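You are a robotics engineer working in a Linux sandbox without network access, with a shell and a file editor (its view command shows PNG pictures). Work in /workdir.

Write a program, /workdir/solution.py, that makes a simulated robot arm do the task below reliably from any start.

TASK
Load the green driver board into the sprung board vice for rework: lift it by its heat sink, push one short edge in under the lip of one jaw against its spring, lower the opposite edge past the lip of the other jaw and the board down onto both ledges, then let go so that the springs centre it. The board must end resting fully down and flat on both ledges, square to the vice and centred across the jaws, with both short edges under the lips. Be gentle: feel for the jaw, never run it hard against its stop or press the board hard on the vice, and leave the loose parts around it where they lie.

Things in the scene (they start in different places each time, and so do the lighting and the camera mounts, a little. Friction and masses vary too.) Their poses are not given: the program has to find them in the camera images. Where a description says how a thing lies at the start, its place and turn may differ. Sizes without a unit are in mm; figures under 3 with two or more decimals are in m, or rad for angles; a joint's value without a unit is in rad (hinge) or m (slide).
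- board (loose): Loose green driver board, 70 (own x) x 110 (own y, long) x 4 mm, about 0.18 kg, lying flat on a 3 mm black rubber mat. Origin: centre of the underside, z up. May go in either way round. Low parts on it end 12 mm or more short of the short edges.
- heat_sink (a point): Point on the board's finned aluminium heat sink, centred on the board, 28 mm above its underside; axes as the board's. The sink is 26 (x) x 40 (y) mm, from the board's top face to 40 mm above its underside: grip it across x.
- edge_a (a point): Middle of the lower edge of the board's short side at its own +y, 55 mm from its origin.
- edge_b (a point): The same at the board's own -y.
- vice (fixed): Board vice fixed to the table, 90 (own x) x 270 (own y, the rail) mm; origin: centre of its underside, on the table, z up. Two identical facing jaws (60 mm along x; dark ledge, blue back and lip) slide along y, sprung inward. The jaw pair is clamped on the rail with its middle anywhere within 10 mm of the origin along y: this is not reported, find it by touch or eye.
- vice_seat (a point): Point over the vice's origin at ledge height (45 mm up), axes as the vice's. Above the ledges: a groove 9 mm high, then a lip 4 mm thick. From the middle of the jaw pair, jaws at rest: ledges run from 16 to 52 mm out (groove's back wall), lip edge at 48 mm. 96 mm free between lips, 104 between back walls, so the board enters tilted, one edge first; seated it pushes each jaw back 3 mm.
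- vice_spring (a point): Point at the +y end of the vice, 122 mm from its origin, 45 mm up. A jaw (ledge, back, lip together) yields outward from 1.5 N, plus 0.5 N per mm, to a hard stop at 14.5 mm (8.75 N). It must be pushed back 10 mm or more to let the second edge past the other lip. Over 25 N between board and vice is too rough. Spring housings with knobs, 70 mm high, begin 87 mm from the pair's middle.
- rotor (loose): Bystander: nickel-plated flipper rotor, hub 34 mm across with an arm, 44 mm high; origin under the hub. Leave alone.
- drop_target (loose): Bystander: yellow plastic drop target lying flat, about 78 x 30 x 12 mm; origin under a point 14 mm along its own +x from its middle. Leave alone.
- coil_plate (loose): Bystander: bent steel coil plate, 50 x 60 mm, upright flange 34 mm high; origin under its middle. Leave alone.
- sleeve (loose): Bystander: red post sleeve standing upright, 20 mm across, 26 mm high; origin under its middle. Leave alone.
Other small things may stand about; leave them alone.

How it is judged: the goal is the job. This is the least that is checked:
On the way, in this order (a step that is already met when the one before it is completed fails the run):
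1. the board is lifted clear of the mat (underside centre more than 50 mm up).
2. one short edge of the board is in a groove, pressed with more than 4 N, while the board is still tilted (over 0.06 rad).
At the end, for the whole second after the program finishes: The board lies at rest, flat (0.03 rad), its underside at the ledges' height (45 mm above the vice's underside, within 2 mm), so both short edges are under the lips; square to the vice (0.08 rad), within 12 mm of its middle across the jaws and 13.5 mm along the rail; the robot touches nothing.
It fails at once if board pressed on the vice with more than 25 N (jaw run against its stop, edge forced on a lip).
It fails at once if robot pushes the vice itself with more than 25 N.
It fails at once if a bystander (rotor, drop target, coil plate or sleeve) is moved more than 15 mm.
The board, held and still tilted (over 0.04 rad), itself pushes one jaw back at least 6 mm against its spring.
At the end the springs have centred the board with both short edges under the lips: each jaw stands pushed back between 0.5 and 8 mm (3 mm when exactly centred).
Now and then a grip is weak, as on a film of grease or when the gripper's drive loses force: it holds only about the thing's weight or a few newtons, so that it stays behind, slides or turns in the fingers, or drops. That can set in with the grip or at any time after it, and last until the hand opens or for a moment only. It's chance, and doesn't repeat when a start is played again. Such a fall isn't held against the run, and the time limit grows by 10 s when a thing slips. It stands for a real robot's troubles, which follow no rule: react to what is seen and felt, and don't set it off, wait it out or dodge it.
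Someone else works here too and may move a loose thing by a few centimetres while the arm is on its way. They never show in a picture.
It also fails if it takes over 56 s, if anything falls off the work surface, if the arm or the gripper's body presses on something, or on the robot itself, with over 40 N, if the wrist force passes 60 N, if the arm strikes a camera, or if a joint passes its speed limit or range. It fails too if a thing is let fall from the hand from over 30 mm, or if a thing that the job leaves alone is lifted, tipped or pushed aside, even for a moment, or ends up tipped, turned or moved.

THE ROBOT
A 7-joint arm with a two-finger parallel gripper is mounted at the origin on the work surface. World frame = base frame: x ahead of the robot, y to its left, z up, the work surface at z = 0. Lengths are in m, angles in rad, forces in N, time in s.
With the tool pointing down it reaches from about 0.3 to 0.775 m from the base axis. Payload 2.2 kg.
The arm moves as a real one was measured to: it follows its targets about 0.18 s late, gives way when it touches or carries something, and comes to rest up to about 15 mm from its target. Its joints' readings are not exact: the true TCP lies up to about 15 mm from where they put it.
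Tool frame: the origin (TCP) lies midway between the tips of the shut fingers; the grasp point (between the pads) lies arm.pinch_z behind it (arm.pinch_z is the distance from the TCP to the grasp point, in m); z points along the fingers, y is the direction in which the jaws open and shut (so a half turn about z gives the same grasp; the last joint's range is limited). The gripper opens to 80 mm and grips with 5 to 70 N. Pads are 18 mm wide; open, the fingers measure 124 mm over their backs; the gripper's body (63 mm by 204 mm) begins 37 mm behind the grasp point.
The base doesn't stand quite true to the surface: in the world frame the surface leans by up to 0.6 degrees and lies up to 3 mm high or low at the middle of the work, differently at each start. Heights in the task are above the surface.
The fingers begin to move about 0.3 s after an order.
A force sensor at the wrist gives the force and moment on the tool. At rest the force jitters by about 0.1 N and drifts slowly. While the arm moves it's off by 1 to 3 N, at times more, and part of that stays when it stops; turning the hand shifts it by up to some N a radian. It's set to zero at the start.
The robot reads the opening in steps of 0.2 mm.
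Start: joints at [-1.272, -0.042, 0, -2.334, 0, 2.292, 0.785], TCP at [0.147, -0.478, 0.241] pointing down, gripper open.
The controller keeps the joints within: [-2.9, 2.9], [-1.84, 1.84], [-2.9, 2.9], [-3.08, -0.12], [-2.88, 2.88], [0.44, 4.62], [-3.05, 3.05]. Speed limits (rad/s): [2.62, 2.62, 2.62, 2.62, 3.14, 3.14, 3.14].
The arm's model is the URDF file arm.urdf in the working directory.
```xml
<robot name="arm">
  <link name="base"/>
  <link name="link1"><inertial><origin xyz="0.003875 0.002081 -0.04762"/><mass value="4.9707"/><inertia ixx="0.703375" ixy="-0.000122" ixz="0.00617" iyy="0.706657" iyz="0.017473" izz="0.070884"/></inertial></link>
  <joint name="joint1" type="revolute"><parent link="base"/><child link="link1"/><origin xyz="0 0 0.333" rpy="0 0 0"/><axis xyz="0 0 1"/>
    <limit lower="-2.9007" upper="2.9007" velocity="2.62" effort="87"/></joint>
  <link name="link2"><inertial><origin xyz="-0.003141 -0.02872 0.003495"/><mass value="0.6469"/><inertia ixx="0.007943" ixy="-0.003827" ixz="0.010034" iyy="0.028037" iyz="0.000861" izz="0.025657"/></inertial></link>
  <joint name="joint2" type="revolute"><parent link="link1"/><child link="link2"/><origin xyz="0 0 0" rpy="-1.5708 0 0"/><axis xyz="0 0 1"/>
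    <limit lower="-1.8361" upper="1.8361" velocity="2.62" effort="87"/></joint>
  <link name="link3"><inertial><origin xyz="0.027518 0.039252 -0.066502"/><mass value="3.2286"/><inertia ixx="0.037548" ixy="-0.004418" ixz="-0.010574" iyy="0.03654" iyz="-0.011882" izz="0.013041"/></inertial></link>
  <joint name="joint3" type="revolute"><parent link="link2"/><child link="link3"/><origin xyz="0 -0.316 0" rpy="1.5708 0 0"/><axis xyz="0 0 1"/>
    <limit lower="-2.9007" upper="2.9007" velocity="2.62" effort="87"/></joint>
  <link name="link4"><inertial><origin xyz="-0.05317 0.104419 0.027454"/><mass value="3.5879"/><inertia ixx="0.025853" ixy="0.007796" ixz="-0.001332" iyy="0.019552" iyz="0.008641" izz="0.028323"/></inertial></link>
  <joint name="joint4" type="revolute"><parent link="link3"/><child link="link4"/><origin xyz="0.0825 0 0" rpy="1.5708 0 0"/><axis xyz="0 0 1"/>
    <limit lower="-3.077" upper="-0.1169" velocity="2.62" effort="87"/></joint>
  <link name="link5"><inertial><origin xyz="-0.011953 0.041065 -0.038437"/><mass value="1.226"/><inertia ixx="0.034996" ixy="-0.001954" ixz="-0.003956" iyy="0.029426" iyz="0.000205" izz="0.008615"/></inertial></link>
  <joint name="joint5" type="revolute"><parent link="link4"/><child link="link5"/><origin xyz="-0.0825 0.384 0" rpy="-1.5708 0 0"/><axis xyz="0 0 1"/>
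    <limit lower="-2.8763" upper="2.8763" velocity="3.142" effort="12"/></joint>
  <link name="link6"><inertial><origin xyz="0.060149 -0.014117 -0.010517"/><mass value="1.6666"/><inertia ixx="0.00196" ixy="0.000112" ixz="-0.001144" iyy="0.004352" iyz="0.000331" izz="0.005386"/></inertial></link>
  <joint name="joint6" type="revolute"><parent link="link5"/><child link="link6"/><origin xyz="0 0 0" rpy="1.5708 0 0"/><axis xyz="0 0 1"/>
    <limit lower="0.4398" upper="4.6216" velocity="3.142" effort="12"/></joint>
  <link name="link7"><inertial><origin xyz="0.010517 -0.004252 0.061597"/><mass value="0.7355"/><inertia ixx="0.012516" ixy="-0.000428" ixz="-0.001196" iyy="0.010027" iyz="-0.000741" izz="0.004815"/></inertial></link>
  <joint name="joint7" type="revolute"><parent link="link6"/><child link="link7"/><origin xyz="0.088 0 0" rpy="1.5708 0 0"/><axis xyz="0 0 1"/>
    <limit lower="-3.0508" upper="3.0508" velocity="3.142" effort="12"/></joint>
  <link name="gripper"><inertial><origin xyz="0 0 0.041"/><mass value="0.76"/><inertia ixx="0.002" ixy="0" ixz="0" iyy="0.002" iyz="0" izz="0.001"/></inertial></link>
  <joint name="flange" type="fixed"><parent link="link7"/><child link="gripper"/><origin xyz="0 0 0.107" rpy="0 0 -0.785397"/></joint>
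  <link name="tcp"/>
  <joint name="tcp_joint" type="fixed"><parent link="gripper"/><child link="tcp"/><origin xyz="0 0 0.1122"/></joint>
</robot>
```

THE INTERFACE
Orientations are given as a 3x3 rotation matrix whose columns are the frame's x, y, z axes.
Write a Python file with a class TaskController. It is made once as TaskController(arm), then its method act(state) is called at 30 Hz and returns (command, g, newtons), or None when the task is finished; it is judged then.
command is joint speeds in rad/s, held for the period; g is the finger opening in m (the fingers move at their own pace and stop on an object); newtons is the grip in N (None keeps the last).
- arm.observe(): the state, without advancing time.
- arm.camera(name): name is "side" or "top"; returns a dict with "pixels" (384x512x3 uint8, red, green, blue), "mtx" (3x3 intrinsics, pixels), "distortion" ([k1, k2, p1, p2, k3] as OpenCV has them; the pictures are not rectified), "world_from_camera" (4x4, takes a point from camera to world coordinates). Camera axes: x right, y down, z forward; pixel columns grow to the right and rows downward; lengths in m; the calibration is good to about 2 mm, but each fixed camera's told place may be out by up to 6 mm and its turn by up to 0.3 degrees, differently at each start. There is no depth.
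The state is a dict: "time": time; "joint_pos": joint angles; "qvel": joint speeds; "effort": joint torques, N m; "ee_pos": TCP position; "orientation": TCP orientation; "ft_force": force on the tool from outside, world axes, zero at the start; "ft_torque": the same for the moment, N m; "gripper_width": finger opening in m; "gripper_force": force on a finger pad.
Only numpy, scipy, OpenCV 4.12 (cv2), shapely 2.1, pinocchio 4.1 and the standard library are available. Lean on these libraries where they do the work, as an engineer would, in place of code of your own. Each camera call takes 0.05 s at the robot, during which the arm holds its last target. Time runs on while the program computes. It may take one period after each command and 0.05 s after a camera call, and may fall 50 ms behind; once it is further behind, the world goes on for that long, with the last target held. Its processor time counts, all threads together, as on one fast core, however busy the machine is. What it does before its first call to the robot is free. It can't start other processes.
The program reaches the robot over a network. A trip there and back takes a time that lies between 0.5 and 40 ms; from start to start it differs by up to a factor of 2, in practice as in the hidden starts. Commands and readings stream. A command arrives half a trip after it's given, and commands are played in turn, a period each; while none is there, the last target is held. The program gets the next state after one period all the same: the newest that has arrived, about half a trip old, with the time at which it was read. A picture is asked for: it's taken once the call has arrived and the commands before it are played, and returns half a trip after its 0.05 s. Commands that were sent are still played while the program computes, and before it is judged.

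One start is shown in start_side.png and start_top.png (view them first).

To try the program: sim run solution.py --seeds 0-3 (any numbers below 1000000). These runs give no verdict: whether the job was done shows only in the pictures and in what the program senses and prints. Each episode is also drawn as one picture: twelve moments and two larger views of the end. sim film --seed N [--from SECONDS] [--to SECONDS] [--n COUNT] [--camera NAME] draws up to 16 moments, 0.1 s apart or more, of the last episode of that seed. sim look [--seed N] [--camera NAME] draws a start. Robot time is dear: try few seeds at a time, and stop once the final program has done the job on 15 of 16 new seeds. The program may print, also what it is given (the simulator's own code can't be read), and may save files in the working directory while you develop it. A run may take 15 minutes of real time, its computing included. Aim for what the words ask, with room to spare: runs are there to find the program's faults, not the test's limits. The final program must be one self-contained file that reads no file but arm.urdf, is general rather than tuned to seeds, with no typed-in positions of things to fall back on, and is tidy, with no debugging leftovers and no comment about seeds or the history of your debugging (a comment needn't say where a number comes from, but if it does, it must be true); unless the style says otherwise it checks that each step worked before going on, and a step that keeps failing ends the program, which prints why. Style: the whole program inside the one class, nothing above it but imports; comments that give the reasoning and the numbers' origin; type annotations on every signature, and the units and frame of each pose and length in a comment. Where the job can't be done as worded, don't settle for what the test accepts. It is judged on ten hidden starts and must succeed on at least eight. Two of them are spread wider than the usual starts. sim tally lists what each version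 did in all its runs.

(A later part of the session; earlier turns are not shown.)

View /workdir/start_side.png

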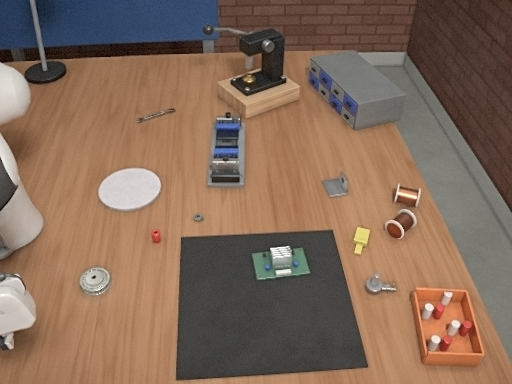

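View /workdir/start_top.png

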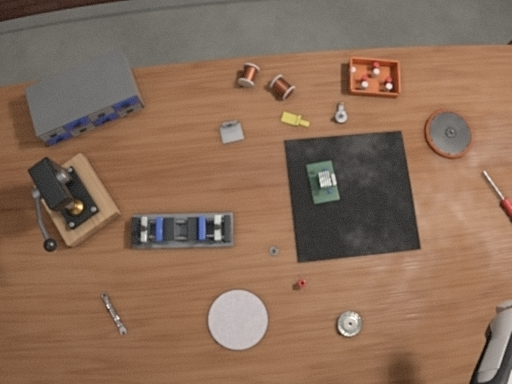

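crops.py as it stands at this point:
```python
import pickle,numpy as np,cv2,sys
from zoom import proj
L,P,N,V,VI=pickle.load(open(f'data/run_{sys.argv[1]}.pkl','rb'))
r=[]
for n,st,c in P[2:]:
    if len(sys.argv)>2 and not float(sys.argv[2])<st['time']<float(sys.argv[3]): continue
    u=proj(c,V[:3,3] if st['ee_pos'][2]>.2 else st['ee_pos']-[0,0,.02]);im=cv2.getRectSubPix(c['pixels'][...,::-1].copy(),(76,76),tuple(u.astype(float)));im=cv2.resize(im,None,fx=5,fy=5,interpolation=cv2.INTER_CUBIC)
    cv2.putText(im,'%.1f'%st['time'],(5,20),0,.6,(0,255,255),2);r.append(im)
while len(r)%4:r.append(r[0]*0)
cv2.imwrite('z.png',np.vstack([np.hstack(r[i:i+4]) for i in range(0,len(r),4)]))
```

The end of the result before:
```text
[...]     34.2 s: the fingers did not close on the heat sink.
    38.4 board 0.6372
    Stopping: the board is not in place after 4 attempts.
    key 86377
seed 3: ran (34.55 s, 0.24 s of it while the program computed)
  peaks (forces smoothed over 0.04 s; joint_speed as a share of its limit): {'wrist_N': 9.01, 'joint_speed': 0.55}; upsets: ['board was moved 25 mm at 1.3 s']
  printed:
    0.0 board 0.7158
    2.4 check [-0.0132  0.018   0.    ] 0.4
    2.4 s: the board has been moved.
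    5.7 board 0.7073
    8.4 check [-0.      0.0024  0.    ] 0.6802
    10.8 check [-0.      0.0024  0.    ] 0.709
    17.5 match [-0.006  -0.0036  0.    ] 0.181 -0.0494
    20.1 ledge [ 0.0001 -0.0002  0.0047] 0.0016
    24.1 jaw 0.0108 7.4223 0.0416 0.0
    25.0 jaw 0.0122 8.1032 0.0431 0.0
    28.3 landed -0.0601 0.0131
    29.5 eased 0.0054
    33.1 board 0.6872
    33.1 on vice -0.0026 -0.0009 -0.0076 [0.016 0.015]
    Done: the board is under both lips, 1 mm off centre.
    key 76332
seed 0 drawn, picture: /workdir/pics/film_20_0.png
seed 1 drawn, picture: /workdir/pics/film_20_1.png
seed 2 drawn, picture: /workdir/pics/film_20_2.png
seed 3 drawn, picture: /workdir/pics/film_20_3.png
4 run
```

```bash
cd /workdir; python3 crops.py 37440; cp z.png z0.png; python3 crops.py 26348 0 24;cp z.png z1.png; python3 crops.py 86377 0 24; python3 -c "
import cv2,numpy as np
cv2.imwrite('z1.png',np.vstack([cv2.imread('z1.png')[:760],cv2.imread('z.png')[:760]]))
import pickle
np.set_printoptions(precision=3,suppress=True,linewidth=200)
for k,a,b in((26348,5.8,6.8),(26348,13.3,15.7),(86377,12.3,13.6),(37440,6.8,8.6),(37440,39,43)):
  L=pickle.load(open(f'data/run_{k}.pkl','rb'))[0];print(k)
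  for l in L[::3]:
    if a<l['time']<b: print('%.1f'%l['time'],l['tag'],l['pose'][:3,3],l['goal'][:3,3],l['ft_force'],l['gripper_width'],round(l['gripper_force'],1))
"
```

View /workdir/z0.png

View /workdir/z1.png

```text
26348
5.8 grip.fing [ 0.539 -0.297  0.057] [ 0.538 -0.297  0.057] [-0.733  0.121 -0.203] 0.06437 0.0
6.0 grip.move [ 0.539 -0.297  0.057] [ 0.538 -0.297  0.057] [-0.914  0.104 -0.13 ] 0.071592 0.0
6.1 grip.move [ 0.539 -0.297  0.057] [ 0.538 -0.297  0.056] [-0.616  0.034  0.075] 0.071906 0.0
6.2 grip.move [ 0.539 -0.297  0.057] [ 0.538 -0.297  0.053] [-0.661 -0.049 -0.093] 0.072063 0.0
6.3 grip.move [ 0.539 -0.297  0.056] [ 0.538 -0.297  0.049] [-0.643  0.08   0.516] 0.072063 0.0
6.4 grip.move [ 0.538 -0.296  0.054] [ 0.538 -0.297  0.043] [-0.984  0.17  -0.147] 0.072063 0.0
6.5 with.move [ 0.538 -0.296  0.051] [ 0.538 -0.296  0.051] [-3.514  1.889  7.291] 0.071906 3.7
6.6 with.move [ 0.538 -0.297  0.049] [ 0.538 -0.296  0.054] [ 1.013 -1.865  0.984] 0.072063 1.4
6.7 with.move [ 0.538 -0.297  0.05 ] [ 0.538 -0.296  0.066] [-0.769 -0.32  -0.381] 0.072063 0.2
6.8 with.move [ 0.538 -0.297  0.054] [ 0.538 -0.296  0.083] [-0.802 -0.177 -0.599] 0.072063 0.0
26348
13.3 grip.fing [ 0.54  -0.297  0.057] [ 0.538 -0.296  0.057] [-0.499  0.263  0.066] 0.06766699999999999 0.0
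13.5 grip.move [ 0.539 -0.297  0.057] [ 0.538 -0.296  0.057] [-0.736  0.034  0.096] 0.071906 0.0
13.6 grip.move [ 0.539 -0.297  0.057] [ 0.538 -0.296  0.055] [-0.774  0.144 -0.027] 0.071906 0.0
13.7 grip.move [ 0.539 -0.297  0.057] [ 0.538 -0.296  0.052] [-0.527 -0.034  0.173] 0.072063 0.0
13.8 grip.move [ 0.539 -0.297  0.056] [ 0.538 -0.296  0.047] [-0.265 -0.074  0.483] 0.072063 0.0
13.9 grip.move [ 0.538 -0.296  0.052] [ 0.538 -0.296  0.041] [-0.214 -0.118  0.404] 0.072063 0.0
14.0 grip.move [ 0.538 -0.296  0.05 ] [ 0.538 -0.296  0.036] [-0.046 -0.604  1.645] 0.072063 0.4
14.1 grip.move [ 0.538 -0.297  0.045] [ 0.538 -0.296  0.033] [ 0.426 -1.424  2.061] 0.072063 0.8
14.2 grip.move [ 0.538 -0.297  0.038] [ 0.538 -0.296  0.031] [ 0.4   -0.405  1.715] 0.072063 0.4
14.3 grip.move [ 0.538 -0.297  0.033] [ 0.538 -0.296  0.031] [-0.332 -0.959  0.957] 0.072063 0.5
14.4 sett.wait [ 0.538 -0.297  0.031] [ 0.538 -0.296  0.031] [-0.498 -0.422  0.604] 0.072063 0.3
14.5 sett.wait [ 0.538 -0.297  0.031] [ 0.538 -0.296  0.031] [-0.401 -0.407  0.486] 0.072063 0.5
14.6 sett.wait [ 0.538 -0.297  0.031] [ 0.538 -0.296  0.031] [-0.864 -0.174  0.214] 0.072063 0.2
14.7 grip.fing [ 0.538 -0.297  0.031] [ 0.538 -0.296  0.031] [-0.652 -0.328  0.185] 0.072063 0.2
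14.8 grip.fing [ 0.538 -0.297  0.031] [ 0.538 -0.296  0.031] [-0.594 -0.137  0.048] 0.072063 0.1
14.9 grip.fing [ 0.538 -0.297  0.031] [ 0.538 -0.296  0.031] [-0.561 -0.144  0.195] 0.072063 0.1
15.0 grip.fing [ 0.538 -0.297  0.031] [ 0.538 -0.296  0.031] [-0.393 -0.728 -0.196] 0.068609 0.3
15.1 grip.fing [ 0.538 -0.297  0.031] [ 0.538 -0.296  0.031] [-0.237 -0.809  0.099] 0.059503 0.5
15.2 grip.fing [ 0.538 -0.297  0.031] [ 0.538 -0.296  0.031] [-0.476 -0.548 -0.378] 0.049611999999999996 0.3
15.3 fing.wait [ 0.538 -0.297  0.031] [ 0.538 -0.296  0.031] [-0.838 -0.556 -0.371] 0.043489 65.9
15.4 with.fing [ 0.538 -0.297  0.031] [ 0.538 -0.297  0.031] [-0.677 -0.452 -0.335] 0.043489 65.9
15.5 with.fing [ 0.538 -0.297  0.031] [ 0.538 -0.297  0.031] [-0.677 -0.403 -0.355] 0.043489 65.9
15.6 with.fing [ 0.538 -0.297  0.031] [ 0.538 -0.297  0.031] [-0.599 -0.378 -0.304] 0.043489 65.9
15.7 with.fing [ 0.538 -0.297  0.031] [ 0.538 -0.297  0.031] [-0.667 -0.416 -0.246] 0.043489 65.9
86377
12.3 sett.wait [ 0.646 -0.181  0.029] [ 0.647 -0.181  0.029] [-0.4   -0.139 -0.097] 0.072063 0.0
12.4 grip.fing [ 0.646 -0.181  0.029] [ 0.647 -0.181  0.029] [-0.146 -0.079  0.039] 0.072063 0.0
12.5 grip.fing [ 0.646 -0.181  0.029] [ 0.647 -0.181  0.029] [-0.078 -0.339  0.054] 0.072063 0.0
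12.6 grip.fing [ 0.646 -0.181  0.029] [ 0.647 -0.181  0.029] [ 0.025 -0.15   0.201] 0.072063 0.0
12.7 grip.fing [ 0.646 -0.181  0.029] [ 0.647 -0.181  0.029] [-0.086 -0.221  0.167] 0.070807 0.0
12.8 grip.fing [ 0.646 -0.181  0.029] [ 0.647 -0.181  0.029] [ 0.33  -1.06  -0.559] 0.0628 1.1
12.9 grip.fing [ 0.646 -0.181  0.029] [ 0.647 -0.181  0.029] [ 0.07  -0.72  -0.668] 0.053065999999999995 0.3
13.0 fing.wait [ 0.646 -0.181  0.029] [ 0.647 -0.181  0.029] [ 0.427 -0.195 -1.32 ] 0.044116999999999996 69.7
13.1 fing.wait [ 0.646 -0.181  0.029] [ 0.647 -0.181  0.029] [ 0.16   0.147 -1.077] 0.043803 69.6
13.2 with.fing [ 0.647 -0.181  0.029] [ 0.646 -0.181  0.029] [-0.274 -1.253  1.006] 0.039878 29.5
13.3 with.fing [ 0.647 -0.181  0.029] [ 0.646 -0.181  0.029] [ 0.069 -0.408  0.107] 0.039878 12.9
13.4 with.fing [ 0.647 -0.181  0.029] [ 0.646 -0.181  0.029] [-0.159 -0.47   0.142] 0.039878 12.8
13.5 with.fing [ 0.647 -0.181  0.029] [ 0.646 -0.181  0.029] [-0.147 -0.167  0.061] 0.043331999999999996 0.0
37440
6.9 grip.fing [ 0.605 -0.123  0.032] [ 0.605 -0.123  0.032] [-0.735 -1.266  0.121] 0.072063 0.0
7.0 grip.fing [ 0.605 -0.123  0.032] [ 0.605 -0.123  0.032] [-0.675 -1.105  0.116] 0.068609 0.0
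7.1 grip.fing [ 0.605 -0.123  0.032] [ 0.605 -0.123  0.032] [-0.701 -1.154  0.073] 0.059503 0.0
7.2 grip.fing [ 0.605 -0.123  0.032] [ 0.605 -0.123  0.032] [-0.794 -1.037 -0.013] 0.049611999999999996 0.0
7.3 grip.fing [ 0.605 -0.123  0.032] [ 0.605 -0.123  0.032] [ 0.114 -1.432 -0.553] 0.039721 0.3
7.4 grip.fing [ 0.605 -0.123  0.032] [ 0.605 -0.123  0.032] [ 0.205 -1.365 -0.452] 0.029672999999999998 0.3
7.5 fing.wait [ 0.605 -0.123  0.032] [ 0.605 -0.123  0.032] [-0.973 -1.093 -0.137] 0.025591 69.6
7.6 lift.move [ 0.605 -0.123  0.032] [ 0.605 -0.123  0.032] [-0.499 -1.224 -0.894] 0.025591 69.6
7.7 lift.move [ 0.606 -0.123  0.032] [ 0.605 -0.123  0.035] [-1.035 -1.068  0.161] 0.025904999999999997 7.0
7.8 lift.move [ 0.606 -0.123  0.032] [ 0.605 -0.123  0.043] [-1.01  -0.993 -0.349] 0.026062 3.5
7.9 lift.move [ 0.606 -0.123  0.034] [ 0.605 -0.123  0.059] [-1.315 -0.552 -1.036] 0.025904999999999997 3.5
8.0 lift.move [ 0.606 -0.123  0.041] [ 0.605 -0.123  0.079] [-2.028 -1.163 -1.769] 0.025904999999999997 3.5
8.1 lift.move [ 0.607 -0.123  0.056] [ 0.605 -0.123  0.1  ] [-1.125 -0.132 -1.38 ] 0.021823 0.0
8.2 lift.move [ 0.609 -0.124  0.077] [ 0.605 -0.123  0.118] [-1.198 -0.521 -0.025] 0.004239 0.0
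8.3 lift.move [ 0.609 -0.124  0.1  ] [ 0.605 -0.123  0.129] [-0.18  -1.224  0.386] 0.00047099999999999996 0.0
8.4 lift.move [ 0.609 -0.124  0.119] [ 0.605 -0.123  0.134] [-0.816 -2.27   1.184] 0.00047099999999999996 0.0
8.5 with.fing [ 0.607 -0.123  0.131] [ 0.607 -0.123  0.131] [-1.249 -1.462  1.405] 0.00047099999999999996 0.0
8.6 with.fing [ 0.607 -0.123  0.135] [ 0.607 -0.123  0.131] [-0.601 -1.335  1.333] 0.00047099999999999996 0.0
37440
39.1 grip.move [0.526 0.149 0.082] [0.528 0.149 0.075] [-1.054 -0.68  -0.161] 0.072063 0.0
39.2 grip.move [0.527 0.149 0.077] [0.528 0.149 0.075] [-1.279 -0.672 -0.053] 0.072063 0.0
39.3 sett.wait [0.526 0.149 0.074] [0.528 0.149 0.075] [-0.861 -1.149 -0.13 ] 0.072063 0.0
39.4 sett.wait [0.527 0.149 0.074] [0.528 0.149 0.075] [-0.583 -0.932  0.549] 0.072063 0.0
39.5 sett.wait [0.528 0.149 0.075] [0.528 0.149 0.075] [-0.674 -0.981  0.359] 0.072063 0.0
39.6 grip.fing [0.528 0.149 0.075] [0.528 0.149 0.075] [-0.741 -0.987  0.335] 0.072063 0.0
39.7 grip.fing [0.528 0.149 0.075] [0.528 0.149 0.075] [-0.64  -0.944  0.268] 0.072063 0.0
39.8 grip.fing [0.528 0.149 0.075] [0.528 0.149 0.075] [-0.774 -1.093  0.181] 0.072063 0.0
39.9 grip.fing [0.528 0.149 0.075] [0.528 0.149 0.075] [-0.681 -1.079  0.314] 0.070807 0.0
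40.0 grip.fing [0.528 0.149 0.075] [0.528 0.149 0.075] [-0.691 -0.991  0.086] 0.0628 0.0
40.1 grip.fing [0.528 0.149 0.075] [0.528 0.149 0.075] [ 1.115 -1.642 -0.005] 0.053065999999999995 0.7
40.2 grip.fing [0.528 0.149 0.075] [0.528 0.149 0.075] [ 0.855 -2.303  0.147] 0.043018 0.7
40.3 grip.fing [0.528 0.149 0.075] [0.528 0.149 0.075] [ 0.418 -2.328  0.442] 0.03297 0.7
40.4 fing.wait [0.528 0.149 0.075] [0.528 0.149 0.075] [-0.974 -1.541  0.069] 0.025748 68.6
40.5 fing.wait [0.528 0.149 0.075] [0.528 0.149 0.075] [-1.074 -1.642 -0.236] 0.025748 68.6
40.6 job.move [0.528 0.149 0.075] [0.528 0.149 0.075] [-1.023 -1.559 -0.39 ] 0.025748 68.6
40.7 job.move [0.528 0.149 0.075] [0.528 0.149 0.075] [-0.914 -1.729 -0.262] 0.025748 68.6
40.8 job.move [0.528 0.149 0.075] [0.528 0.149 0.075] [-0.638 -1.755  0.091] 0.025748 68.6
40.9 job.move [0.528 0.149 0.075] [0.529 0.149 0.075] [-1.27  -1.775  0.646] 0.025748 68.6
41.0 job.move [0.528 0.149 0.075] [0.53  0.148 0.075] [-1.736 -1.777  0.558] 0.025748 68.6
41.1 job.move [0.528 0.149 0.075] [0.531 0.148 0.075] [-2.54  -1.422  0.929] 0.025748 68.6
41.2 job.move [0.528 0.149 0.075] [0.533 0.147 0.075] [-2.882 -1.379  0.93 ] 0.025748 68.5
41.3 job.move [0.53  0.148 0.075] [0.534 0.147 0.075] [-2.413 -1.164  0.653] 0.025748 68.5
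41.4 job.move [0.531 0.148 0.075] [0.536 0.146 0.075] [-2.426 -1.315  0.784] 0.025748 68.5
41.5 job.move [0.533 0.147 0.075] [0.537 0.145 0.075] [-2.526 -0.935  0.686] 0.025748 68.5
41.6 job.move [0.535 0.146 0.075] [0.538 0.145 0.075] [-2.531 -1.415  1.01 ] 0.025748 68.5
41.7 job.move [0.536 0.146 0.075] [0.539 0.145 0.075] [-2.939 -1.496  0.937] 0.025748 68.5
41.8 job.move [0.538 0.145 0.075] [0.54  0.144 0.075] [-2.885 -1.269  1.22 ] 0.025748 68.5
41.9 job.move [0.539 0.145 0.075] [0.54  0.144 0.075] [-3.011 -1.412  1.396] 0.025748 68.5
42.0 job.move [0.539 0.144 0.075] [0.54  0.144 0.075] [-2.641 -1.578  1.273] 0.025748 68.6
42.1 sett.wait [0.539 0.144 0.075] [0.54  0.144 0.075] [-2.323 -1.483  0.793] 0.025748 68.6
42.2 sett.wait [0.539 0.144 0.075] [0.54  0.144 0.075] [-2.427 -1.477  0.863] 0.025748 68.6
42.3 sett.wait [0.539 0.144 0.075] [0.54  0.144 0.075] [-2.378 -1.346  0.833] 0.025748 68.6
42.4 with.fing [0.539 0.144 0.075] [0.539 0.144 0.075] [-2.52  -1.444  0.806] 0.025748 68.6
42.5 with.fing [0.539 0.144 0.075] [0.539 0.144 0.075] [-2.239 -1.488  0.712] 0.025748 68.6
42.6 with.fing [0.539 0.144 0.075] [0.539 0.144 0.075] [-2.39  -1.394  0.858] 0.025748 68.6
42.7 with.fing [0.539 0.144 0.075] [0.539 0.144 0.075] [-0.72  -1.174  0.027] 0.029202 0.0
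42.8 with.fing [0.539 0.144 0.075] [0.539 0.144 0.075] [-0.587 -0.935  0.179] 0.038151 0.0
42.9 with.fing [0.539 0.144 0.075] [0.539 0.144 0.075] [-0.741 -0.945 -0.036] 0.048042 0.0
43.0 with.fing [0.539 0.144 0.075] [0.539 0.144 0.075] [-0.618 -1.058  0.133] 0.058089999999999996 0.0
```

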